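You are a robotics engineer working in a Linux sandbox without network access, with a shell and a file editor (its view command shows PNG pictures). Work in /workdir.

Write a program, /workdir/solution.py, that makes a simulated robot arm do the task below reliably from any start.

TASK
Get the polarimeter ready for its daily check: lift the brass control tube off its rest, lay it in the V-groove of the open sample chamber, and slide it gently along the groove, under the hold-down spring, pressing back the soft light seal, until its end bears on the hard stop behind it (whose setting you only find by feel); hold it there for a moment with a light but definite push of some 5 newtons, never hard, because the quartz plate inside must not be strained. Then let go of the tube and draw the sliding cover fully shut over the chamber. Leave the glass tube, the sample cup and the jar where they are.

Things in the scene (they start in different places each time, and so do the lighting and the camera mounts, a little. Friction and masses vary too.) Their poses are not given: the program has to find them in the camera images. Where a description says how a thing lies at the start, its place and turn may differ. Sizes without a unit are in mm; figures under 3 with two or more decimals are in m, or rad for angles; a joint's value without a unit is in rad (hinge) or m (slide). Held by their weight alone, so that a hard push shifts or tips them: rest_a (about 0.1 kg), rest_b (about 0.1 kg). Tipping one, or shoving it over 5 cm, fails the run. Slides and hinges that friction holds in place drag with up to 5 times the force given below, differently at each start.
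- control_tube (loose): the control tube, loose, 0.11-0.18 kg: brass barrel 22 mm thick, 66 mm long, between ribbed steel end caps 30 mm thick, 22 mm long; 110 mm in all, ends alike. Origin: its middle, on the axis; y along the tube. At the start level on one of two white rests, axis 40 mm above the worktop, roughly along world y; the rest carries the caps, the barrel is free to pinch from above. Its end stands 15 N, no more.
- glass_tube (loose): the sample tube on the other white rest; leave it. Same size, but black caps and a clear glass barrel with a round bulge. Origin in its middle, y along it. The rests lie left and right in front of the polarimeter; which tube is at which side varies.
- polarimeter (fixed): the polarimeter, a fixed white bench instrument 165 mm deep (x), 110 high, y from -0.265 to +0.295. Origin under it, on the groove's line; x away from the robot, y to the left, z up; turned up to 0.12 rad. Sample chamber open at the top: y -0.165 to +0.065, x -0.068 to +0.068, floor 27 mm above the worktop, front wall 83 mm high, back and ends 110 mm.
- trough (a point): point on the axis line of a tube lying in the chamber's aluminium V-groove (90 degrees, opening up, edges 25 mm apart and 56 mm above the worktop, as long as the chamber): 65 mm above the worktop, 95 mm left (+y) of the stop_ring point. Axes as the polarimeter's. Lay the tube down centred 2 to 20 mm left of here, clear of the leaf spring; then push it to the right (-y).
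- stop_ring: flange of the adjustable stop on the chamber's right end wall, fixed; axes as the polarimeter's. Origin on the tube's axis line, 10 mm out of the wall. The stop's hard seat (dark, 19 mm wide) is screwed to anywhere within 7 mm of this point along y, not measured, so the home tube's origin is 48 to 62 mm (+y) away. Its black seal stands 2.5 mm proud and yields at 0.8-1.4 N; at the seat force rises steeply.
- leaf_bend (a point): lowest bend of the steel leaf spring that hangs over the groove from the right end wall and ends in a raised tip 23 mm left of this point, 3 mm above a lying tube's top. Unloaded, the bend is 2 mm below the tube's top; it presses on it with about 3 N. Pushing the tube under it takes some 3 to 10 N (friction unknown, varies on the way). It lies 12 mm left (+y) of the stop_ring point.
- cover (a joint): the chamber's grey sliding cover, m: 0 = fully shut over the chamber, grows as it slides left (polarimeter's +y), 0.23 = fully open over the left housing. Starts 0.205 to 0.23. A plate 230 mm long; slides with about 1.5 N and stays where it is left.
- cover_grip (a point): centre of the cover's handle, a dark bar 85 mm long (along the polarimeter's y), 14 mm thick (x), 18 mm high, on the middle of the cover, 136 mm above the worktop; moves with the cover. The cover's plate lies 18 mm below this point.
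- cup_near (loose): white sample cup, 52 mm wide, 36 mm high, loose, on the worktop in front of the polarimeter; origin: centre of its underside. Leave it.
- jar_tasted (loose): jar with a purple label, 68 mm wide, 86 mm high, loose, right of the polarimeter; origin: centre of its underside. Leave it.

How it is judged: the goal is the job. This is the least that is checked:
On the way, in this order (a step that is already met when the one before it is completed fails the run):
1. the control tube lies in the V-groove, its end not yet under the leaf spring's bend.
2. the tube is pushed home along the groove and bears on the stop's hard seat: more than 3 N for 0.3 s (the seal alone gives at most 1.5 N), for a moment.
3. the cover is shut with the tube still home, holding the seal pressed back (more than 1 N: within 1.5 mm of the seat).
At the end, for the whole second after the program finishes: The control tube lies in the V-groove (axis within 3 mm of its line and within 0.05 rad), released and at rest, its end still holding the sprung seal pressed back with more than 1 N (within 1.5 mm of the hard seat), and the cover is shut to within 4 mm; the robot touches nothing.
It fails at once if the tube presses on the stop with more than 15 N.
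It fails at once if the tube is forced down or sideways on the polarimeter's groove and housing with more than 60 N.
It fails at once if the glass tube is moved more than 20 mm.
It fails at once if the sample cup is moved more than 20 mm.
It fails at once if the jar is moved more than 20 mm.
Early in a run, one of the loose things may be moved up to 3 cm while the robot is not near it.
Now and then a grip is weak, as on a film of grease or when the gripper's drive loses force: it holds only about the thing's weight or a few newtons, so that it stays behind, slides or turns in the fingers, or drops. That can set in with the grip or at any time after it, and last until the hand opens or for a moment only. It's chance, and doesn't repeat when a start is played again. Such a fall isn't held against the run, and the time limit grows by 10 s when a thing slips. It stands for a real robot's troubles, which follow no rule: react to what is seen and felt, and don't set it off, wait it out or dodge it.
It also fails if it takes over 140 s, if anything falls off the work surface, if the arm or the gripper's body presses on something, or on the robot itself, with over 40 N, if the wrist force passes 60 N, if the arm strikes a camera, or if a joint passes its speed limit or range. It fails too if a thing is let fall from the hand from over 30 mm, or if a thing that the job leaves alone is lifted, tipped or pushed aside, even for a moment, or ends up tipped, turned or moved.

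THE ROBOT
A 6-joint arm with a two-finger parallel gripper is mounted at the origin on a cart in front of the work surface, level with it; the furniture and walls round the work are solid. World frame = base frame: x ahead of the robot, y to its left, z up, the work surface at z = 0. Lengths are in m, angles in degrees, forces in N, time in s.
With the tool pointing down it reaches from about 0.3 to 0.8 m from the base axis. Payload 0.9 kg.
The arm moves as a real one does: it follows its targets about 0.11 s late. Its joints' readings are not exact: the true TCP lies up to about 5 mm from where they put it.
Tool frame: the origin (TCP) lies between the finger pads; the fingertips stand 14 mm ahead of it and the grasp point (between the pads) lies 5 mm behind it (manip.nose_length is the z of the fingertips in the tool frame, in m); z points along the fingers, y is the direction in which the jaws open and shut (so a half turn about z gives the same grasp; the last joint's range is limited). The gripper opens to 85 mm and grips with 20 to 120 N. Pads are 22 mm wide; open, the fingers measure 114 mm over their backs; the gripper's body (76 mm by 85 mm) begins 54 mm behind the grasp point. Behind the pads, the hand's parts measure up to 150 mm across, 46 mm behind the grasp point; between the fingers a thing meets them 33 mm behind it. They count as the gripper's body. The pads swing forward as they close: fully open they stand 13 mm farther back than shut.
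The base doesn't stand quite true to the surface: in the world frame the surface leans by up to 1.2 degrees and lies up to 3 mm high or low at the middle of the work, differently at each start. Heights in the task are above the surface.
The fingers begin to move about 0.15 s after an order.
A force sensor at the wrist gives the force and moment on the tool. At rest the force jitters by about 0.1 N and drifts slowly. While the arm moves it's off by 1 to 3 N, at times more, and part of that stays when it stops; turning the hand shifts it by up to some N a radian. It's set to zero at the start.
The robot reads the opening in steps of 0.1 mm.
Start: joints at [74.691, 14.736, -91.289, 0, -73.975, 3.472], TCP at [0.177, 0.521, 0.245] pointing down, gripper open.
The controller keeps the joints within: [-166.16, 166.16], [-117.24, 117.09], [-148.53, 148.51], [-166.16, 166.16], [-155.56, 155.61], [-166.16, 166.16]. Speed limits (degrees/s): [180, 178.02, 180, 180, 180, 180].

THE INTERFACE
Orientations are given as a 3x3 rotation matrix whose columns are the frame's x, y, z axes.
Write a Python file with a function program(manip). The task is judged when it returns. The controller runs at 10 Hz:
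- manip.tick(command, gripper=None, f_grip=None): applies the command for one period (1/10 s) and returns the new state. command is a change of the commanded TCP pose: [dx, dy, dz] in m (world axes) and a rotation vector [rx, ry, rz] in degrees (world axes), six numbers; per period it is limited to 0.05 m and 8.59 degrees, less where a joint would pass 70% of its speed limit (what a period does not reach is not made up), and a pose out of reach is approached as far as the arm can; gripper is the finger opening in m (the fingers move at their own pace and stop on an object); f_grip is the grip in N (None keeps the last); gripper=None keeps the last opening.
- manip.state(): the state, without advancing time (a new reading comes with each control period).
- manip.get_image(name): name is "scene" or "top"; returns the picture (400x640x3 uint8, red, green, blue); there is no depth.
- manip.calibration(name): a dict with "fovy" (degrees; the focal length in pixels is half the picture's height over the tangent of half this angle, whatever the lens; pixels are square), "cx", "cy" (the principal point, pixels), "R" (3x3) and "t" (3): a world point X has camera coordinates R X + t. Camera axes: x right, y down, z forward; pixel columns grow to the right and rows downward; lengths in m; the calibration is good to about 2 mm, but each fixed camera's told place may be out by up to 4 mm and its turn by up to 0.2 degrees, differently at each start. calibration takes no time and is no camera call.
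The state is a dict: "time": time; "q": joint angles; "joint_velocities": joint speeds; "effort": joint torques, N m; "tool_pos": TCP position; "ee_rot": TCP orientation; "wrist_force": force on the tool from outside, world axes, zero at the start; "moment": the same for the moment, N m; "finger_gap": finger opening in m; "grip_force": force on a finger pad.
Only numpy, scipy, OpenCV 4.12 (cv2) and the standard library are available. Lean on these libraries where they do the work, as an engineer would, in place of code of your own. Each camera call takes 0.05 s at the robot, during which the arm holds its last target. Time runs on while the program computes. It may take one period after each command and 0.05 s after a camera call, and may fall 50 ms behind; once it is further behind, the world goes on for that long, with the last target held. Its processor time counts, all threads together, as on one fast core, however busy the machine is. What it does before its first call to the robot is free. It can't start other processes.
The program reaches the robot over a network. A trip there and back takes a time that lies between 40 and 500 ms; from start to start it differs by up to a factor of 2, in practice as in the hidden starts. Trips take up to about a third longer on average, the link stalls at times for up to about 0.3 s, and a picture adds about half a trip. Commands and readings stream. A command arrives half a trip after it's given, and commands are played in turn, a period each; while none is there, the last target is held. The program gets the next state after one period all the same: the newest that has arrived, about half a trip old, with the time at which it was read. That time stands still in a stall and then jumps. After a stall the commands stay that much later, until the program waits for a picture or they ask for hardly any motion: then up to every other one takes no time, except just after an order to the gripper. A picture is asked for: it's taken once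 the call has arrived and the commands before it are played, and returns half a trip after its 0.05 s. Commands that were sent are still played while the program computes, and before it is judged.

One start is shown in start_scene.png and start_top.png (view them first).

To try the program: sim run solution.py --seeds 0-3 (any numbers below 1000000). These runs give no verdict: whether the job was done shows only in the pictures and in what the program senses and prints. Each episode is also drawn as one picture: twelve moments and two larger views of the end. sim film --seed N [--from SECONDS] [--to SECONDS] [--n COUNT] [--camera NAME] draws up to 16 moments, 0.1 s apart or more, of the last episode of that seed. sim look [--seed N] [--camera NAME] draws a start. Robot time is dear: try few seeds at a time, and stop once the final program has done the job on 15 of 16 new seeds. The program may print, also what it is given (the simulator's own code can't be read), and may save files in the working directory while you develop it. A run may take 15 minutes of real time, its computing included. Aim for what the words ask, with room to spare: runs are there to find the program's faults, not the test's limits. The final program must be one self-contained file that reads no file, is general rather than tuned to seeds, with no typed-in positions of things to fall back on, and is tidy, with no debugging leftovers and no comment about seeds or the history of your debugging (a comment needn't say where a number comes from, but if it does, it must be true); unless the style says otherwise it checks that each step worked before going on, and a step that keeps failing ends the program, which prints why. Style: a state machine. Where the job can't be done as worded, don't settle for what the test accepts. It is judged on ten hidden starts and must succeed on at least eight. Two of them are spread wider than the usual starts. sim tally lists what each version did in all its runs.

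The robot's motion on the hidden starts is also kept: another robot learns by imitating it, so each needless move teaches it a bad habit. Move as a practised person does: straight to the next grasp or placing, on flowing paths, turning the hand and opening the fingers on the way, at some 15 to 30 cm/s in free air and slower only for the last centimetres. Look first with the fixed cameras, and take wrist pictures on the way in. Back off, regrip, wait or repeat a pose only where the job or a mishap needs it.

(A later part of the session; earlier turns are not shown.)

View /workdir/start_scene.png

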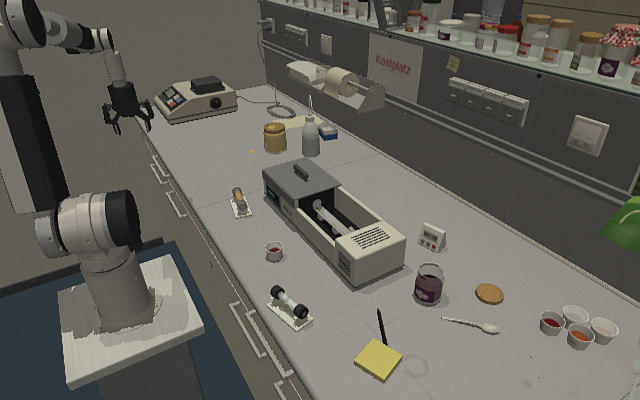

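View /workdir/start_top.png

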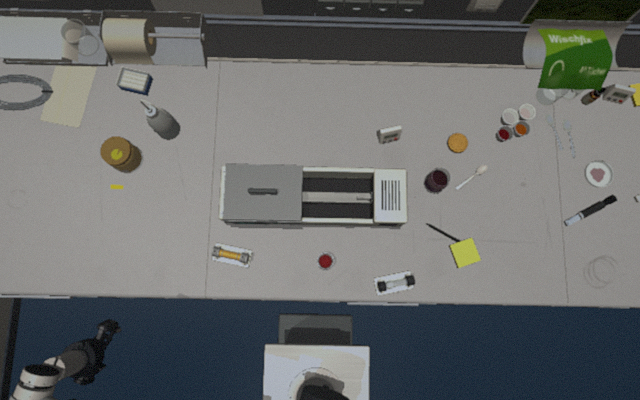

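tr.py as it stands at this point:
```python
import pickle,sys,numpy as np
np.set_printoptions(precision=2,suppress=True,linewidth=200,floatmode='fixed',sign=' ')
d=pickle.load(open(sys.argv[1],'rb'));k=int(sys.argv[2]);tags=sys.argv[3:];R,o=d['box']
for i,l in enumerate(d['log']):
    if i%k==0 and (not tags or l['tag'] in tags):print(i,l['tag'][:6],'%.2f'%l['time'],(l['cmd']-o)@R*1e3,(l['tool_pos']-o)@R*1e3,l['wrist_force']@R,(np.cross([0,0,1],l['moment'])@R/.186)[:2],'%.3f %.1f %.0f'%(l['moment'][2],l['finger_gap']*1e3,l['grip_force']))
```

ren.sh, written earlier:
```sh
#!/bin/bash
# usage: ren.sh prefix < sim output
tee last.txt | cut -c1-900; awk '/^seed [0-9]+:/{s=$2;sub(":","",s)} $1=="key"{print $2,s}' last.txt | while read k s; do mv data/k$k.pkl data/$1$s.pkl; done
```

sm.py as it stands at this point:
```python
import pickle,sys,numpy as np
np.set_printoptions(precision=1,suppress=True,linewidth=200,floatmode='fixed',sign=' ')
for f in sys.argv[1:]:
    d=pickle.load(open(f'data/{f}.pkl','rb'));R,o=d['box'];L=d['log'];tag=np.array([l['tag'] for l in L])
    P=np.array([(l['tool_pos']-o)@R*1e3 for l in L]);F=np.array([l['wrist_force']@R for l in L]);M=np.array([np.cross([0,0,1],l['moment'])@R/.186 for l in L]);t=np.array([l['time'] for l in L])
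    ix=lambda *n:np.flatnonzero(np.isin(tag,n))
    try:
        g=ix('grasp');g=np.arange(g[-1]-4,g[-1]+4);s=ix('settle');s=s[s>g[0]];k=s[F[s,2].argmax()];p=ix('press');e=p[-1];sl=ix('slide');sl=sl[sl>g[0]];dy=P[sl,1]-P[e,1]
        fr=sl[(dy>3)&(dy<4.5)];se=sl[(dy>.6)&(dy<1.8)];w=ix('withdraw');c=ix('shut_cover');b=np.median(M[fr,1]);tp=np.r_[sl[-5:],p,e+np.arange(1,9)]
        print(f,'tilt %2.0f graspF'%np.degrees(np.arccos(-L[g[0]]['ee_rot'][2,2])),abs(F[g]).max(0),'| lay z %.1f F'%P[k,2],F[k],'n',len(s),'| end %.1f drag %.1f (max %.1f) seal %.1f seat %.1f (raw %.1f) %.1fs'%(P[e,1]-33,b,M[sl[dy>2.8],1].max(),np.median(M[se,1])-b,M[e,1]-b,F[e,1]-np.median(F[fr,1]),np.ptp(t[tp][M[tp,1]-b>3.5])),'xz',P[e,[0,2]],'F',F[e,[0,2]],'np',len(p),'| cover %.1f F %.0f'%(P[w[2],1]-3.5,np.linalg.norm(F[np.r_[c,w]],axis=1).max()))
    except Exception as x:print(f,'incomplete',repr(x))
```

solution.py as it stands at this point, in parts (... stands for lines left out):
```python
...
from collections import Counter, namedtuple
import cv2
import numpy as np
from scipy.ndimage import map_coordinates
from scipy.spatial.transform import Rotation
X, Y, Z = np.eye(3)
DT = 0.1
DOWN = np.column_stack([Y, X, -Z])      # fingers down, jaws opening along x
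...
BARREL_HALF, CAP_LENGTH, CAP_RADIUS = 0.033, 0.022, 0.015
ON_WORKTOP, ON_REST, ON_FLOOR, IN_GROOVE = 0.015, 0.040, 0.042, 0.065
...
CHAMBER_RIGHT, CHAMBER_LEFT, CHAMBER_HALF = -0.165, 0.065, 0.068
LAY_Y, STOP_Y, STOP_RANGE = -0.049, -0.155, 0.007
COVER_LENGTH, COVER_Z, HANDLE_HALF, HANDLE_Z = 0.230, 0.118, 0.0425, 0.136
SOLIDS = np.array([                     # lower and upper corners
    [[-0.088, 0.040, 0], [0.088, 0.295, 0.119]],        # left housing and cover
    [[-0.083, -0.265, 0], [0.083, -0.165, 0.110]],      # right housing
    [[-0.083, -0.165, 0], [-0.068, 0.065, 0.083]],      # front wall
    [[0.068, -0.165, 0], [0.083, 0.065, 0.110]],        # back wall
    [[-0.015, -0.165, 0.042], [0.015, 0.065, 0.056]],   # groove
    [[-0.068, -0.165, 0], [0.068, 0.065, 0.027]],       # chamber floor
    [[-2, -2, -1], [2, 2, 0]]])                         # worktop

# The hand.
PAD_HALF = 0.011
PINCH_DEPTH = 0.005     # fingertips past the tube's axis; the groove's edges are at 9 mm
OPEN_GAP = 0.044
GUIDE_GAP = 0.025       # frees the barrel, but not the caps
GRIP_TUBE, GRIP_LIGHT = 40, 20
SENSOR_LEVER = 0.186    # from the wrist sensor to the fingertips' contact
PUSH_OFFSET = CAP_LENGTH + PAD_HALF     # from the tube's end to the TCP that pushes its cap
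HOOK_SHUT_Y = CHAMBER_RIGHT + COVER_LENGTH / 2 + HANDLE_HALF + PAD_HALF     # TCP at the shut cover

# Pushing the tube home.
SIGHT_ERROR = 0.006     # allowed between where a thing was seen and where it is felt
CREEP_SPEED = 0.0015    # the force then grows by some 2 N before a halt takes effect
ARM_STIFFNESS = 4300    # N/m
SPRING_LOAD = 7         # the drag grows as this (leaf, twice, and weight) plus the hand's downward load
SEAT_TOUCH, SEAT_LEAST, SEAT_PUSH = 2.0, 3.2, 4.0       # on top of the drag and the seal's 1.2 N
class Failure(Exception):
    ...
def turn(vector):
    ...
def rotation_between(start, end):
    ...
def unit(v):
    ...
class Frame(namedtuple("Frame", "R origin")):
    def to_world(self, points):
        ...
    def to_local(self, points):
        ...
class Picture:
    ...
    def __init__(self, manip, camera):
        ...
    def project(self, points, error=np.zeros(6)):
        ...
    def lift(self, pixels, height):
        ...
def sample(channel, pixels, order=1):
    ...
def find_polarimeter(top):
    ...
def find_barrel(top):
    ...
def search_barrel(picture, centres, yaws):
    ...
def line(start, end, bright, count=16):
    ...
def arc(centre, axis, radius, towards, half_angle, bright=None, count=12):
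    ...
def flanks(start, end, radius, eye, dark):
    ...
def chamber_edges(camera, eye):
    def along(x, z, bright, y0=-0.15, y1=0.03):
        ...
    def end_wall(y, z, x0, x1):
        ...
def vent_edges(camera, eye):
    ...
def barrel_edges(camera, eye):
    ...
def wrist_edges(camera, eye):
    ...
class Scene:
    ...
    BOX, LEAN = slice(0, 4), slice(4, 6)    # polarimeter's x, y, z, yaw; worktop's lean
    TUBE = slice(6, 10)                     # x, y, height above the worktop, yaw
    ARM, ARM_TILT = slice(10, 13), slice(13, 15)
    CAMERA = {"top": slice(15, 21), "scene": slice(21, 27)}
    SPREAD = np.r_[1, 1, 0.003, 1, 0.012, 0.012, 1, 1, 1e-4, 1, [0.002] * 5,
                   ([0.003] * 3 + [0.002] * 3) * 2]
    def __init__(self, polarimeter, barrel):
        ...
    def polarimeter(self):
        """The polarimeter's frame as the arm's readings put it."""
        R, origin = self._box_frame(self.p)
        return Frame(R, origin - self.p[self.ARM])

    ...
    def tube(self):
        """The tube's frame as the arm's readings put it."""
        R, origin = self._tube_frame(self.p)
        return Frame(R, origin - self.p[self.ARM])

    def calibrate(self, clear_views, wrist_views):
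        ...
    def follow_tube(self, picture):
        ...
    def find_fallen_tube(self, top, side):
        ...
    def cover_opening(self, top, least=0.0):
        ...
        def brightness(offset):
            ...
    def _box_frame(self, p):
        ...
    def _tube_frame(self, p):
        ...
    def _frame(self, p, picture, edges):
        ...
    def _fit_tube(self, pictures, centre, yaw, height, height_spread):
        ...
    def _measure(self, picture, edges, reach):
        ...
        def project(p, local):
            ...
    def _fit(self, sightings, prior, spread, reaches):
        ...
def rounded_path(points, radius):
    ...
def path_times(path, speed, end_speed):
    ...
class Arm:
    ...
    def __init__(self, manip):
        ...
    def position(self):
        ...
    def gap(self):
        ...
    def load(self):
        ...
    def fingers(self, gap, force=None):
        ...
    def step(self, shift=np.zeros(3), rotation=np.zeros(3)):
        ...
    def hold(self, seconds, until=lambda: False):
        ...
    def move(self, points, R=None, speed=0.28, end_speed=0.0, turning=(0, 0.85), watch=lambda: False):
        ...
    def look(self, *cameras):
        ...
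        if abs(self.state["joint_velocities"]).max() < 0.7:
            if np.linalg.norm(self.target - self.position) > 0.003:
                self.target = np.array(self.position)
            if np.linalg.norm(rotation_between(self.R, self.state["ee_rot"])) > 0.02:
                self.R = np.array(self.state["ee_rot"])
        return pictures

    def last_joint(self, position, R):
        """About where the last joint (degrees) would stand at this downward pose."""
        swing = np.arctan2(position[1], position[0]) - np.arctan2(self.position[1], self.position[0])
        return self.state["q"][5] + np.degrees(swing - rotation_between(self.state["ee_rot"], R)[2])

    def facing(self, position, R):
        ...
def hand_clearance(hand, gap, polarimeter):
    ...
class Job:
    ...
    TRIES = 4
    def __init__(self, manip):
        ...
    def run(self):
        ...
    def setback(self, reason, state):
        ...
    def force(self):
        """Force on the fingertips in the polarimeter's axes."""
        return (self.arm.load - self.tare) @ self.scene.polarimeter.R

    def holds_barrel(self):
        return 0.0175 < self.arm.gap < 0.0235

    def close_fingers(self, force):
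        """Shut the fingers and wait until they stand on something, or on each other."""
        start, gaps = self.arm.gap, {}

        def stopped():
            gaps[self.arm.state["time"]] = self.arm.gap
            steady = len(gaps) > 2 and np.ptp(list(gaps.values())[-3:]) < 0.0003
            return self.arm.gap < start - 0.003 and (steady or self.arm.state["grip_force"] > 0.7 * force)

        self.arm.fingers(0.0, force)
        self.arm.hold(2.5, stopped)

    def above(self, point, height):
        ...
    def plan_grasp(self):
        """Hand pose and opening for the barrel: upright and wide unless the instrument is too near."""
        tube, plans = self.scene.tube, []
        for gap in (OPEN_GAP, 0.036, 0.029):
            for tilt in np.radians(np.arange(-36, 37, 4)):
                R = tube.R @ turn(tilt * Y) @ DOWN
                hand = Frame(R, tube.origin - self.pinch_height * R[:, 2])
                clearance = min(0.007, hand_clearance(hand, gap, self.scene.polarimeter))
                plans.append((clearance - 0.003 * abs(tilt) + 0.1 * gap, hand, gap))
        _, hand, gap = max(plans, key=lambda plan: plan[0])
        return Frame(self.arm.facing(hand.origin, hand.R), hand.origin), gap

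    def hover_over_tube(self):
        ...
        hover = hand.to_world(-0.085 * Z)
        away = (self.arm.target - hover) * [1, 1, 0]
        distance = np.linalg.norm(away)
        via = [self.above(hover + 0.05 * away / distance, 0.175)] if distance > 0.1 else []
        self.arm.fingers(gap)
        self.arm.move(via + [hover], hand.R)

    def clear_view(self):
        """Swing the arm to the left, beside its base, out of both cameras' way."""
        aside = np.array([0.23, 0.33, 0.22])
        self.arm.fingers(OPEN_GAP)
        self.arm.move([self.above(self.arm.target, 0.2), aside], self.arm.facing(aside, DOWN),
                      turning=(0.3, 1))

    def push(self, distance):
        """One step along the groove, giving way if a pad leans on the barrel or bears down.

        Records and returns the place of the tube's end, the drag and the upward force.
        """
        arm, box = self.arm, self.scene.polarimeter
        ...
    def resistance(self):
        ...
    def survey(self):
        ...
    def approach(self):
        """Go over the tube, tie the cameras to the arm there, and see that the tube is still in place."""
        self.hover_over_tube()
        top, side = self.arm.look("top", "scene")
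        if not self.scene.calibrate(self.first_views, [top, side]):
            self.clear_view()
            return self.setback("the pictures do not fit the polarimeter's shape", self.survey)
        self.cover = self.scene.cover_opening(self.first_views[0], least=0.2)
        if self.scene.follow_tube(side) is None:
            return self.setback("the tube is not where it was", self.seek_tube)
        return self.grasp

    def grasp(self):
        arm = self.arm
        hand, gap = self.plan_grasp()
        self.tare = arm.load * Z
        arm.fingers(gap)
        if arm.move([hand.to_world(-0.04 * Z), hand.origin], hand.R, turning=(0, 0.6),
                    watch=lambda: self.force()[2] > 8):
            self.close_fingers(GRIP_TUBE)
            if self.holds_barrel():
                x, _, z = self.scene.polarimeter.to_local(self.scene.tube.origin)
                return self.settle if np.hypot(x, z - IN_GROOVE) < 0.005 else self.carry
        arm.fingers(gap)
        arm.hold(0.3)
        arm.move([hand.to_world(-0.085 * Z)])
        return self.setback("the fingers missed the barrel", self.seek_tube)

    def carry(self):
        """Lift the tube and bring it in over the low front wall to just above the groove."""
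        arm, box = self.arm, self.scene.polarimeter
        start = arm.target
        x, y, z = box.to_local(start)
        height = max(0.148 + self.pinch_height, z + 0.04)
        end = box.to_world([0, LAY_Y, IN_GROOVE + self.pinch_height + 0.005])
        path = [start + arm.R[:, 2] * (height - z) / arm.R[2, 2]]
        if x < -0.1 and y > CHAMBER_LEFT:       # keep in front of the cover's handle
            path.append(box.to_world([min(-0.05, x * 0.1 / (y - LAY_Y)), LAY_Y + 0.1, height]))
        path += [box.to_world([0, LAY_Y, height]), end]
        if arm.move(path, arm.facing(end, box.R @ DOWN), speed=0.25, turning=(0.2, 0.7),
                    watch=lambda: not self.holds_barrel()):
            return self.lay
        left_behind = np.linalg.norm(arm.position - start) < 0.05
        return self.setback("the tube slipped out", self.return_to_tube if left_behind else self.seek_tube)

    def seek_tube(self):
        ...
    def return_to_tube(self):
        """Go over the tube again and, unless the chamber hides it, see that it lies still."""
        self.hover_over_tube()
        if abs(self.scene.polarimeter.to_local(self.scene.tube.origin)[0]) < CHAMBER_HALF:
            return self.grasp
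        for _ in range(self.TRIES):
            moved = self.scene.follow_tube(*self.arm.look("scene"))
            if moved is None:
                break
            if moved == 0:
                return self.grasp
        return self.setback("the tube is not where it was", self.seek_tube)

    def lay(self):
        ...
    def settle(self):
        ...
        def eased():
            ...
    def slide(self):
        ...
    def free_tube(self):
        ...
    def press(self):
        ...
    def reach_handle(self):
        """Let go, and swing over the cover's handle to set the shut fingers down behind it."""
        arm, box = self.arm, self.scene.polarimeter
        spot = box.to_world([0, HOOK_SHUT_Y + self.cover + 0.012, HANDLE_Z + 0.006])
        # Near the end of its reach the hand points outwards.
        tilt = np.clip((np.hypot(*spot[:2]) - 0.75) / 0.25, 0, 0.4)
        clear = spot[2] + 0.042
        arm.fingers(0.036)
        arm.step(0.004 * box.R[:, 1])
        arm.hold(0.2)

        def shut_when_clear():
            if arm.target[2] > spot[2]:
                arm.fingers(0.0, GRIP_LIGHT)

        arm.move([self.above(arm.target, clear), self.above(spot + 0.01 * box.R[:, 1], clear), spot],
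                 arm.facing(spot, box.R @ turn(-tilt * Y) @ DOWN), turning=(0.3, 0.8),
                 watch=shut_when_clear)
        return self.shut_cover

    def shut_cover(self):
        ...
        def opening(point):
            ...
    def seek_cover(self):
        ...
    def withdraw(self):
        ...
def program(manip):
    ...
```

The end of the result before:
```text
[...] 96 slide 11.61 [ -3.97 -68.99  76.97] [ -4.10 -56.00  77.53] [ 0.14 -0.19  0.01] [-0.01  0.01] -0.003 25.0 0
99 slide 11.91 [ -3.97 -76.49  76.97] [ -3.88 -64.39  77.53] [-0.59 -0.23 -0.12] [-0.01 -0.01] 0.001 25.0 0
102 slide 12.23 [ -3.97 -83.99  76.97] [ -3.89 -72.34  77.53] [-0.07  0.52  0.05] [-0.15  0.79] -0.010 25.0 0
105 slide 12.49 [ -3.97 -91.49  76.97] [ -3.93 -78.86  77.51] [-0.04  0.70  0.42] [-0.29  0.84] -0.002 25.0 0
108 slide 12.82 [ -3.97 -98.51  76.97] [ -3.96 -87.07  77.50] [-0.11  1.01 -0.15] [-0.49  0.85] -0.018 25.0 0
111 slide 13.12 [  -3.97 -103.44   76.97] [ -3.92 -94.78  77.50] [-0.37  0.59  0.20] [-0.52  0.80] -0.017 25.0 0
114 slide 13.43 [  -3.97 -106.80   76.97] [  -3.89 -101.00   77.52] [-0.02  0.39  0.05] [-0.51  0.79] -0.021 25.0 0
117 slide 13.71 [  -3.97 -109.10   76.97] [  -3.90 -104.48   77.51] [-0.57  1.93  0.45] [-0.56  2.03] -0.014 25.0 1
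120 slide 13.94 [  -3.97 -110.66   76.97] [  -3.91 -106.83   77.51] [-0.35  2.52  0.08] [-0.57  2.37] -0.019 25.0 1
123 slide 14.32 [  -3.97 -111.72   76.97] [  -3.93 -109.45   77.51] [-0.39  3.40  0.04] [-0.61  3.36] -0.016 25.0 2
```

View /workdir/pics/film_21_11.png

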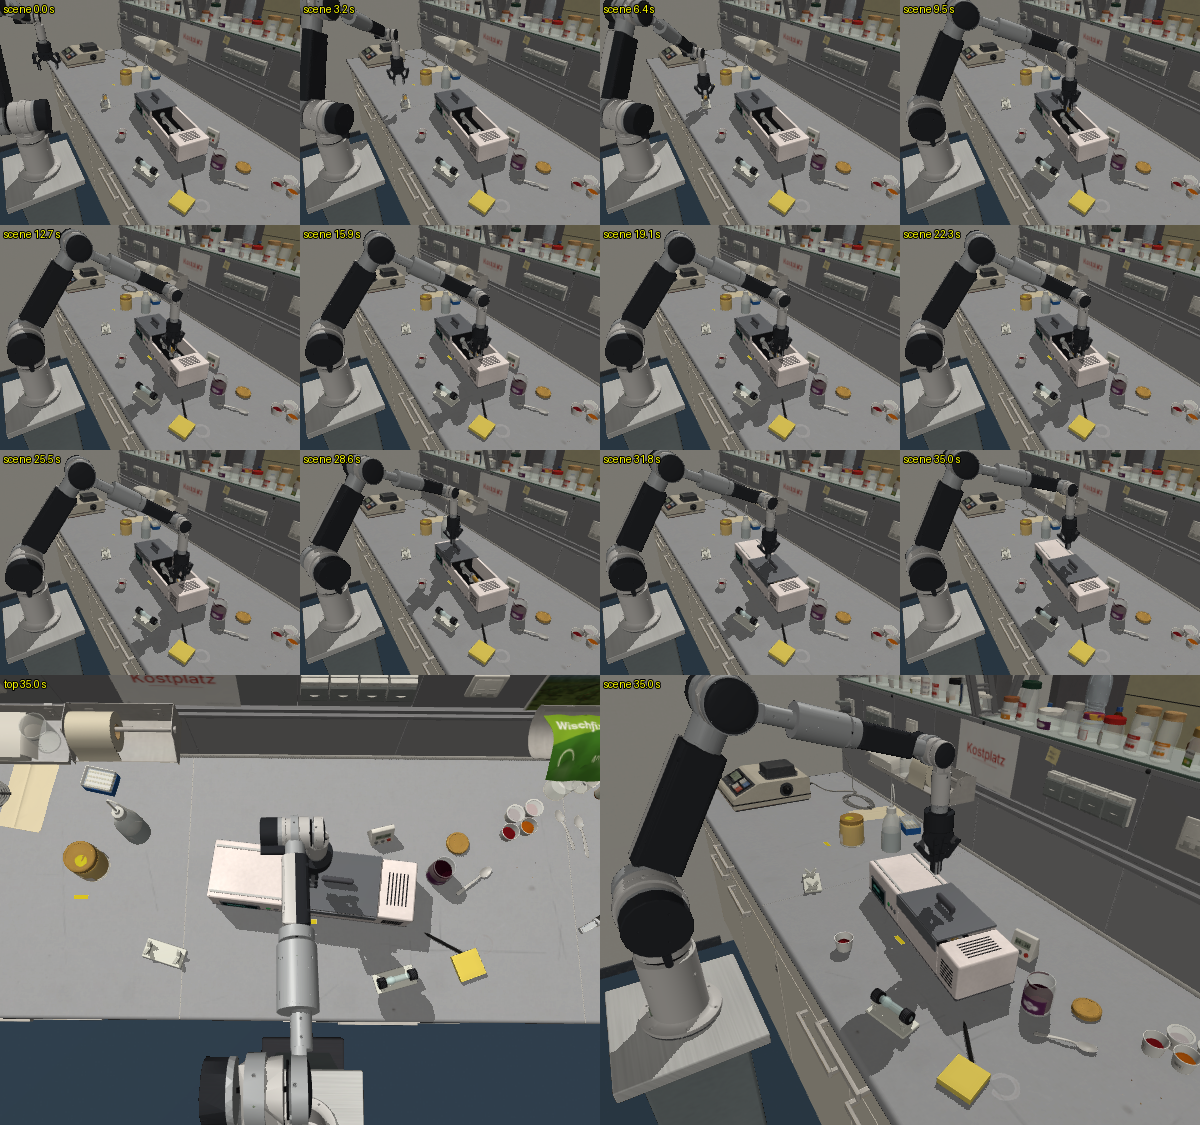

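```bash
cd /workdir; python3 - <<'E'
s=open('solution.py').read()
def rep(a,b):
    global s
    assert a in s,a
    s=s.replace(a,b)
rep("PINCH_DEPTH = 0.005  ","PINCH_DEPTH = 0.0055 ")
rep("OPEN_GAP = 0.044\n","PINCH_SHORTFALL = 0.002     # a pinch comes out this much shallower than it is aimed\nOPEN_GAP = 0.044\n")
rep("tube.origin - self.pinch_height * R[:, 2]","tube.origin + (PINCH_SHORTFALL - self.pinch_height) * R[:, 2]")
open('solution.py','w').write(s)
E
cat solution.py wrap.txt > dev.py; sim run dev.py --seeds 23,24,25,29,5 | ./ren.sh r | grep -v drawn; python3 sm.py r23 r24 r25 r29 r5
```

```text
seed 23: ran (35.84 s, 0.08 s of it while the program computed)
  peaks (forces smoothed over 0.04 s; joint_speed as a share of its limit): {'wrist_N': 18.49, 'joint_speed': 0.34}
  printed:
    The control tube is seated and the cover is shut.
    key 86702 survey@0.0 approach@1.4 grasp@6.6 carry@8.5 lay@10.7 settle@13.7 slide@14.6 press@23.6 reach_handle@24.6 shut_cover@27.3 withdraw@31.4 cover 0.22550000000000003
seed 24: ran (41.93 s, 0.09 s of it while the program computed)
  peaks (forces smoothed over 0.04 s; joint_speed as a share of its limit): {'wrist_N': 18.85, 'joint_speed': 0.31}
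  printed:
    Recovering: the tube slipped out.
    The control tube is seated and the cover is shut.
    key 93840 survey@0.0 approach@1.1 grasp@6.0 carry@7.8 return_to_tube@8.5 grasp@9.9 carry@11.7 lay@14.1 settle@16.6 slide@17.4 press@30.7 reach_handle@31.7 shut_cover@34.4 withdraw@38.1 cover 0.20650000000000002
seed 25: ran (36.3 s, 0.08 s of it while the program computed)
  peaks (forces smoothed over 0.04 s; joint_speed as a share of its limit): {'wrist_N': 18.1, 'joint_speed': 0.29}
  printed:
    The control tube is seated and the cover is shut.
    key 37566 survey@0.0 approach@1.0 grasp@6.0 carry@7.6 lay@10.0 settle@13.0 slide@13.8 press@25.2 reach_handle@26.3 shut_cover@29.0 withdraw@32.5 cover 0.21550000000000002
seed 29: ran (40.87 s, 0.08 s of it while the program computed)
  peaks (forces smoothed over 0.04 s; joint_speed as a share of its limit): {'wrist_N': 18.34, 'joint_speed': 0.31}
  printed:
    The control tube is seated and the cover is shut.
    key 57525 survey@0.0 approach@1.1 grasp@6.0 carry@7.6 lay@10.2 settle@13.5 slide@14.2 press@29.2 reach_handle@30.3 shut_cover@33.0 withdraw@37.0 cover 0.22150000000000003
seed 5: ran (38.83 s, 0.08 s of it while the program computed)
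  peaks (forces smoothed over 0.04 s; joint_speed as a share of its limit): {'wrist_N': 19.26, 'joint_speed': 0.34}
  printed:
    The control tube is seated and the cover is shut.
    key 56356 survey@0.0 approach@1.4 grasp@5.0 carry@6.8 lay@9.1 settle@12.2 slide@13.0 press@27.6 reach_handle@28.7 shut_cover@31.5 withdraw@34.7 cover 0.21950000000000003
5 run
r23 tilt  0 graspF [  3.9   1.5  11.3] | lay z 73.2 F [-5.6  0.9 10.8] n 9 | end -151.6 drag 3.3 (max 5.0) seal 0.9 seat 5.8 (raw 5.8) 1.8s xz [-0.8 74.2] F [-2.0 -0.2] np 10 | cover -1.9 F 19
r24 tilt  1 graspF [  4.1   1.1  11.9] | lay z 74.1 F [-4.7  0.8 11.4] n 8 | end -158.3 drag 3.2 (max 4.0) seal 1.2 seat 5.7 (raw 5.8) 1.5s xz [-0.7 75.0] F [-2.1  0.5] np 10 | cover -2.3 F 19
r25 tilt  1 graspF [  2.3   1.9  11.7] | lay z 72.9 F [-4.6  0.3  8.5] n 8 | end -155.4 drag 3.6 (max 4.2) seal 1.2 seat 6.4 (raw 6.6) 1.5s xz [-0.8 73.8] F [-1.8  1.4] np 11 | cover -1.6 F 18
r29 tilt  1 graspF [  2.7   2.4  12.2] | lay z 72.0 F [-1.4  1.2  8.8] n 7 | end -160.2 drag 3.8 (max 4.6) seal 1.4 seat 7.0 (raw 7.2) 2.0s xz [  0.1  73.4] F [-2.2  2.6] np 11 | cover -2.3 F 19
r5 tilt  1 graspF [  0.9   1.9  11.0] | lay z 72.8 F [-6.4  0.2 12.7] n 10 | end -160.0 drag 2.6 (max 3.5) seal 1.0 seat 5.9 (raw 6.0) 1.5s xz [-0.8 73.9] F [-0.3  0.7] np 10 | cover 0.4 F 19
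```

```bash
cd /workdir; sed -i 's/tb=.0544/tb=.0562/; s/ty=-.154,tb=.0562/ty=-.1535,tb=.0562/' calib3.py; python3 calib3.py | cut -c1-700 | sed -n 10,22p; python3 tr.py data/r24.pkl 1 carry return_to_tube | head -n 16; sim film --seed 24 --from 7.5 --to 12.5 --n 12 --camera scene
```

```text
{'ut': -5.3, 'vt': -8.5, 'us': -1.0, 'vs': -2.0, 'fis': 68.6, 'bis': 68.5, 'brs': 10.4, 'bln': 34.1, 'bi': 68.9, 'bo': 81.5, 'fi': 67.3, 'foot': 27.3, 'gf': 16.6, 'gn': 15.1, 'gfs': 15.0, 'hy': -165.8, 'hys': -170.4, 'port': 16.7, 'porty': 59.0, 'v0': -187.8, 'v1': -243.9, 'neck': 19.6, 'hz': 158.6, 'body': 37.4, 'rim': 37.5, 'dr': 29.5, 'dy': 77.8, 'dend': 100.0, 'ringy': 17.2, 'ringy2': 13.0, 'ringr': 31.2, 'br': 9.4, 'bl': 32.4, 'wz': 288.0, 'tz': 124.0, 'ty': -153.5, 'tf': -26.3, 'tb': 56.2}
('hover',)
2 [-0.1 -1.4  0.  -0.9] [ 1.8 18.4 -1.   0.6  0.5  0.1] [-1.4 -0.3 -2.6  0.8  0.1  0.9 -0.  -0.8  0.7  0.4 -1.  -0.5 -0.2  0.1] tube [ 418.5 -162.1   38.8]
5 [-0.1  0.7 -0.9  0. ] [ 1.8 17.  -0.  -0.2  0.6 -0.5] [ 1.5 -1.1 -0.8  0.3 -0.2  0.3 -1.1 -0.2  0.2  0.3 -0.3  0.2 -0.4 -0.6] tube [371.3 229.1  44.5]
7 [ 1.4 -2.2 -1.1 -0.8] [ 2.4 16.  -5.8  0.2 -0.4 -0.7] [-0.5 -0.2 -1.2  0.9  0.3 -0.8  0.1  1.   0.3  0.5  0.4  0.7 -0.1 -0.2] tube [ 439.5 -229.    37.4]
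11 [-1.   0.6 -1.4 -2.3] [ 0.9 -5.3 -2.2 -2.2  0.3 -0.2] [ 3.4 -0.8 -1.8 -1.1 -0.4 -0.8  1.4  0.2  1.2 -0.9 -0.7 -0.3 -0.1 -0.7] tube [462.3 395.4  38.4]
15 [ 1.5  0.9  1.6 -0.2] [-0.6 21.7 -2.8  0.4  0.8  0.8] [ 0.9 -1.9 -1.7 -0.6 -1.1 -0.3 -1.7  0.2  0.7  0.5  1.1  0.4 -0.2  0.1] tube [480.  120.9  41.4]
20 [ 1.2  2.  -3.7 -2.9] [  4.  -11.2 -10.4  -0.4   0.1  -0.2] [ 2.   1.3 -3.8 -0.5  0.9 -0.4 -1.1 -1.5  0.2  0.3  0.6 -0.6 -0.1 -0.4] tube [408.7 259.1  37.6]
23 [ 0.7 -1.4 -1.9  0. ] [ 4.6 -7.8 -5.4  0.2 -0.6 -0.7] [-0.4  0.9 -2.1  0.1  0.6  0.5 -0.1  0.3 -1.   0.7 -0.  -0.7  0.1  0.1] tube [ 452.2 -180.3   45.5]
24 [ 1.5 -1.6 -0.1 -0.7] [-0.  16.4 -4.8 -0.1  0.8 -1.4] [-0.  -1.8  0.4 -1.9 -1.5  1.5  0.3 -0.   2.7 -0.2 -0.2 -1.4  0.2  0.7] tube [ 412.4 -274.4   35.4]
102 [-0.3 -1.1 -0.1 -1. ] [ 1.9 17.9 -1.7  0.4  0.8  0.1] [ 0.6 -1.2 -2.9  2.3  0.6  0.8 -1.5 -0.8  0.9  0.1 -1.8  0.5 -0.7 -1. ] tube [ 418.6 -162.4   38.9]
107 [ 0.6 -1.2 -1.1 -0.8] [ 2.7 15.5 -6.1  0.1  0.1 -1.1] [ 0.6 -1.2 -0.5  1.9  0.5 -0.6 -0.9  1.   0.4  0.3 -0.3  1.2 -0.7 -0.8] tube [ 439.5 -230.1   38.1]
115 [ 2.1  1.7 -0.3 -2. ] [-0.2 22.5 -4.1 -0.7  1.7  1.7] [ 4.4 -3.2 -5.   0.9 -0.7 -0.7 -2.8 -0.7  1.4  0.1  0.4  2.  -0.9 -1.3] tube [481.8 119.   40.9]
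53 carry 7.83 [-148.78 -318.72   50.01] [-148.85 -318.92   47.35] [-4.26  0.88 12.21] [-3.92  0.97] 0.034 20.3 40
54 carry 7.89 [-148.78 -318.72   60.39] [-148.88 -318.90   47.25] [-0.93 -0.98  2.77] [-0.56 -0.50] 0.015 20.3 39
55 carry 8.03 [-148.78 -318.72   77.74] [-148.92 -318.86   47.18] [-0.08 -0.43  0.23] [-0.02 -0.12] 0.023 21.4 14
56 carry 8.13 [-148.78 -318.72  101.44] [-148.92 -318.86   47.17] [-0.24 -0.35  0.63] [ 0.03 -0.13] 0.020 21.4 13
57 carry 8.23 [-146.95 -315.40  125.66] [-148.92 -318.86   47.16] [-0.02 -0.32  0.89] [ 0.06 -0.14] 0.020 21.4 13
58 carry 8.34 [-141.33 -305.20  143.14] [-148.96 -318.83   47.18] [ 1.40 -1.36 -0.76] [ 1.41 -0.84] 0.010 21.4 13
59 carry 8.44 [-131.70 -287.75  153.54] [-151.50 -317.17   51.32] [ 0.96 -0.27 -2.17] [ 0.94 -0.01] -0.004 21.4 11
60 carry 8.54 [-119.80 -266.17  156.51] [-151.50 -316.78   65.78] [-0.59  0.08 -1.07] [ 0.00 -0.05] -0.010 11.2 0
61 return 8.58 [-121.19 -268.70  155.31] [-151.19 -316.74   73.84] [-0.21  0.07 -0.90] [-0.01 -0.02] -0.009 4.4 0
62 return 8.68 [-125.32 -276.19  151.74] [-150.43 -316.50   96.71] [-0.09  0.71  0.11] [-0.02 -0.10] -0.005 0.0 0
63 return 8.84 [-132.21 -288.69  145.79] [-145.40 -309.61  132.58] [ 0.87 -1.50  1.59] [-0.17 -0.29] -0.011 0.0 0
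64 return 8.94 [-139.16 -301.27  139.80] [-137.76 -296.34  146.99] [-0.13 -0.13 -1.09] [-0.13 -0.23] 0.001 0.0 0
65 return 9.03 [-143.60 -309.34  135.97] [-127.93 -278.85  153.61] [ 0.63  0.08 -0.47] [ 0.06  0.05] -0.012 0.0 0
66 return 9.13 [-146.38 -314.36  133.58] [-121.28 -266.31  155.03] [ 0.73  1.84 -0.33] [ 0.25  0.53] -0.007 0.0 0
67 return 9.25 [-148.08 -317.45  132.10] [-122.87 -270.04  155.02] [ 0.52  0.88 -0.01] [ 0.01  0.39] -0.012 14.6 0
68 return 9.33 [-148.78 -318.72  131.50] [-125.63 -279.94  152.97] [ 1.12  0.56  0.54] [ 0.18  0.08] -0.005 27.0 0
picture: /workdir/pics/part_0_24.png
```

View /workdir/pics/part_0_24.png

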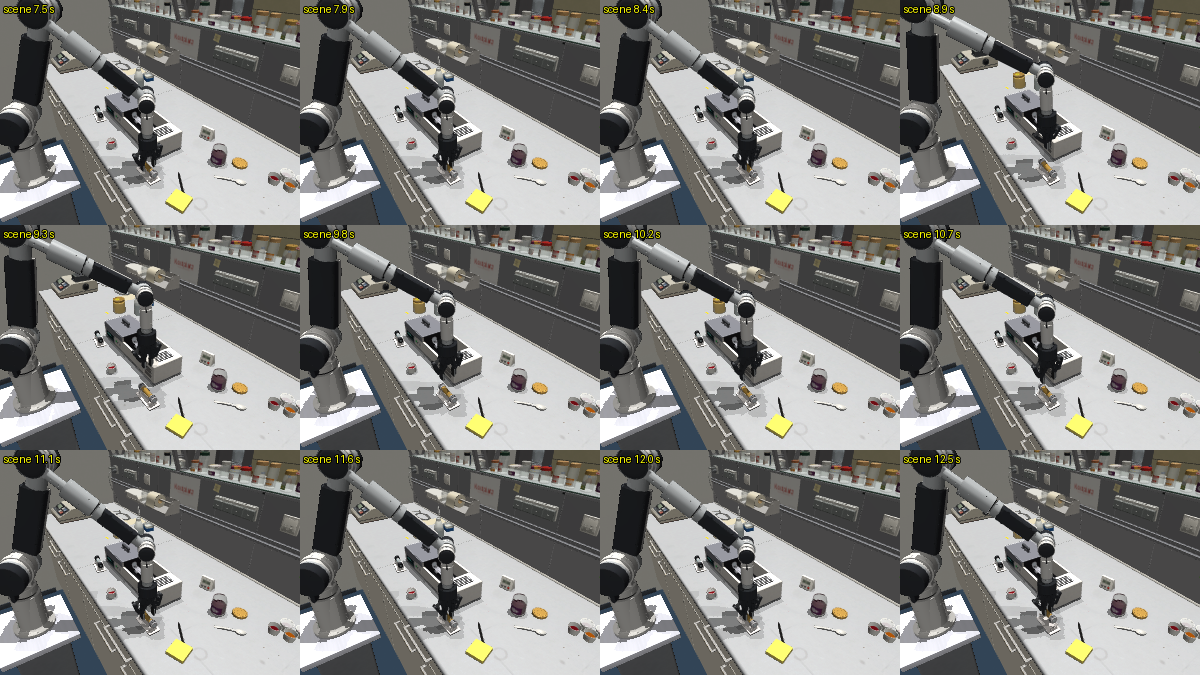

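```bash
cd /workdir; python3 - <<'E'
s=open('solution.py').read()
def rep(a,b):
    global s
    assert a in s,a
    s=s.replace(a,b)
rep("PINCH_SHORTFALL = 0.002     # a pinch comes out this much shallower than it is aimed\n","PINCH_SHORTFALL = 0.0015    # on average a pinch comes out this much shallower than it is aimed,\nOVERREACH = 0.0013 * X      # and the fingertips stand this much farther out\n")
rep("origin - self.p[self.ARM])","origin - self.p[self.ARM] - OVERREACH)")
rep("max(0.148 +","max(0.152 +")
a=s.index('    def grasp(self):');b=s.index('    def carry')
s=s[:a]+'''    def descend(self):
        hand, gap = self.plan_grasp()
        self.tare = self.arm.load * Z
        self.arm.fingers(gap)
        if self.arm.move([hand.to_world(-0.04 * Z), hand.origin], hand.R, turning=(0, 0.6),
                         watch=lambda: self.force()[2] > 8):
            return self.pinch
        return self.setback("the fingers met something on the way down", self.seek_tube)

    def pinch(self):
        arm = self.arm
        self.close_fingers()
        if not self.holds_barrel():
            return self.setback("the fingers missed the barrel", self.seek_tube)
        if not self.grips_firmly():
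            arm.fingers(NARROW_GAP)
            arm.hold(2, lambda: arm.gap > NARROW_GAP - 0.001)
            return self.setback("the grip is weak", self.pinch)
        x, _, z = self.scene.polarimeter.to_local(self.scene.tube.origin)
        return self.settle if np.hypot(x, z - IN_GROOVE) < 0.006 else self.carry

'''+s[b:]
s=s.replace("return self.grasp","return self.descend")
a=s.index('    def close_fingers');b=s.index('    def above')
s=s[:a]+'''    def grips_firmly(self):
        return self.arm.state["grip_force"] > 0.7 * GRIP_TUBE

    def close_fingers(self):
        """Shut the fingers and wait until they grip firmly or have come to a stand."""
        gaps = {}

        def stopped():
            gaps[self.arm.state["time"]] = self.arm.gap
            steady = len(gaps) > 3 and np.ptp(list(gaps.values())[-4:]) < 0.0003
            return self.grips_firmly() or (steady and self.arm.gap < GUIDE_GAP)

        self.arm.fingers(0.0, GRIP_TUBE)
        self.arm.hold(2.5, stopped)

'''+s[b:]
rep("OPEN_GAP = 0.044\n","OPEN_GAP, NARROW_GAP = 0.044, 0.036\n")
rep("(OPEN_GAP, 0.036, 0.029)","(OPEN_GAP, NARROW_GAP, 0.029)");rep("arm.fingers(0.036)","arm.fingers(NARROW_GAP)")
a=s.index('    def clear_view');b=s.index('    def push(')
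s=s[:a]+'''    def clear_view(self):
        """Back out along the fingers and swing beside the base, out of both cameras' way."""
        arm = self.arm
        aside = np.array([0.23, 0.33, 0.22])
        arm.fingers(0.029)
        arm.move([arm.backed_out(0.2), aside], arm.facing(aside, DOWN), turning=(0.3, 1))

'''+s[b:]
rep('''    def last_joint(''','''    def backed_out(self, height):
        """Where the TCP gets to if the hand is drawn back along its fingers to this height."""
        return self.target + self.R[:, 2] * max(0, height - self.target[2]) / self.R[2, 2]

    def last_joint(''')
rep("path = [start + arm.R[:, 2] * (height - z) / arm.R[2, 2]]","path = [arm.backed_out(start[2] + height - z)]")
open('solution.py','w').write(s)
E
sed -i "s/g=ix('grasp')/g=ix('pinch')/" sm.py
cat > drop.txt <<'E'
def fault(s,g,f):
    m=s.mem
    if s.tag=='carry' and 'n' not in m and s.job.scene.polarimeter.to_local(s.job.arm.target)[0]>XD:m['n']=0;return .03,f
    if 'n' in m:
        m['n']+=1
        if m['n']==3:return 0.,f
    return g,f
E
for a in "18 -0.16" "13 -0.17" "31 -0.06" "16 -0.002"; do set -- $a; (cat solution.py wrap.txt drop.txt; echo "XD=$2") > devdrop.py; sim run devdrop.py --seeds $1 | ./ren.sh d; python3 sm.py d$1; done
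```

```text
seed 18: stopped at 14.77 s: the arm or the gripper's body pressed on something with over 40 N (gripper body on polarimeter_c3) (14.77 s, 0.07 s of it while the program computed)
  peaks (forces smoothed over 0.04 s; joint_speed as a share of its limit): {'wrist_N': 55.08, 'joint_speed': 0.32}
  printed:
    Recovering: the tube slipped out.
seed 18 drawn, picture: /workdir/pics/film_27_18.png
1 run
seed 13: stopped at 18.78 s: the force at the wrist passed 60 N (18.78 s, 0.07 s of it while the program computed)
  peaks (forces smoothed over 0.04 s; joint_speed as a share of its limit): {'wrist_N': 73.07, 'joint_speed': 0.28}
  printed:
    Recovering: the tube slipped out.
seed 13 drawn, picture: /workdir/pics/film_28_13.png
1 run
seed 31: stopped at 18.82 s: the force at the wrist passed 60 N (18.82 s, 0.07 s of it while the program computed)
  peaks (forces smoothed over 0.04 s; joint_speed as a share of its limit): {'wrist_N': 79.41, 'joint_speed': 0.31}
  printed:
    Recovering: the tube slipped out.
seed 31 drawn, picture: /workdir/pics/film_29_31.png
1 run
seed 16: ran (43.63 s, 0.08 s of it while the program computed)
  peaks (forces smoothed over 0.04 s; joint_speed as a share of its limit): {'wrist_N': 21.76, 'joint_speed': 0.36}
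  printed:
    Recovering: the tube slipped out.
    The control tube is seated and the cover is shut.
    key 40456 survey@0.0 approach@0.8 descend@5.8 pinch@6.6 carry@7.4 lay@10.4 seek_tube@10.5 return_to_tube@14.4 descend@16.9 pinch@17.8 settle@18.7 slide@19.5 press@32.9 reach_handle@33.9 shut_cover@36.6 withdraw@40.2 cover 0.20650000000000002
seed 16 drawn, picture: /workdir/pics/film_30_16.png
1 run
d16 tilt  5 graspF [  4.5   0.6  13.1] | lay z 73.3 F [-4.5  0.5 13.1] n 8 | end -158.2 drag 3.8 (max 4.2) seal 1.0 seat 5.3 (raw 5.3) 1.3s xz [  1.1  74.1] F [-2.0  0.6] np 10 | cover -2.6 F 16
Traceback (most recent call last):
  File "/workdir/sm.py", line 4, in <module>
    d=pickle.load(open(f'data/{f}.pkl','rb'));R,o=d['box'];L=d['log'];tag=np.array([l['tag'] for l in L])
                  ~~~~^^^^^^^^^^^^^^^^^^^^^^
FileNotFoundError: [Errno 2] No such file or directory: 'data/d18.pkl'
Traceback (most recent call last):
  File "/workdir/sm.py", line 4, in <module>
    d=pickle.load(open(f'data/{f}.pkl','rb'));R,o=d['box'];L=d['log'];tag=np.array([l['tag'] for l in L])
                  ~~~~^^^^^^^^^^^^^^^^^^^^^^
FileNotFoundError: [Errno 2] No such file or directory: 'data/d13.pkl'
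Traceback (most recent call last):
  File "/workdir/sm.py", line 4, in <module>
    d=pickle.load(open(f'data/{f}.pkl','rb'));R,o=d['box'];L=d['log'];tag=np.array([l['tag'] for l in L])
                  ~~~~^^^^^^^^^^^^^^^^^^^^^^
FileNotFoundError: [Errno 2] No such file or directory: 'data/d31.pkl'
```

View /workdir/pics/film_27_18.png

View /workdir/pics/film_28_13.png

View /workdir/pics/film_29_31.png

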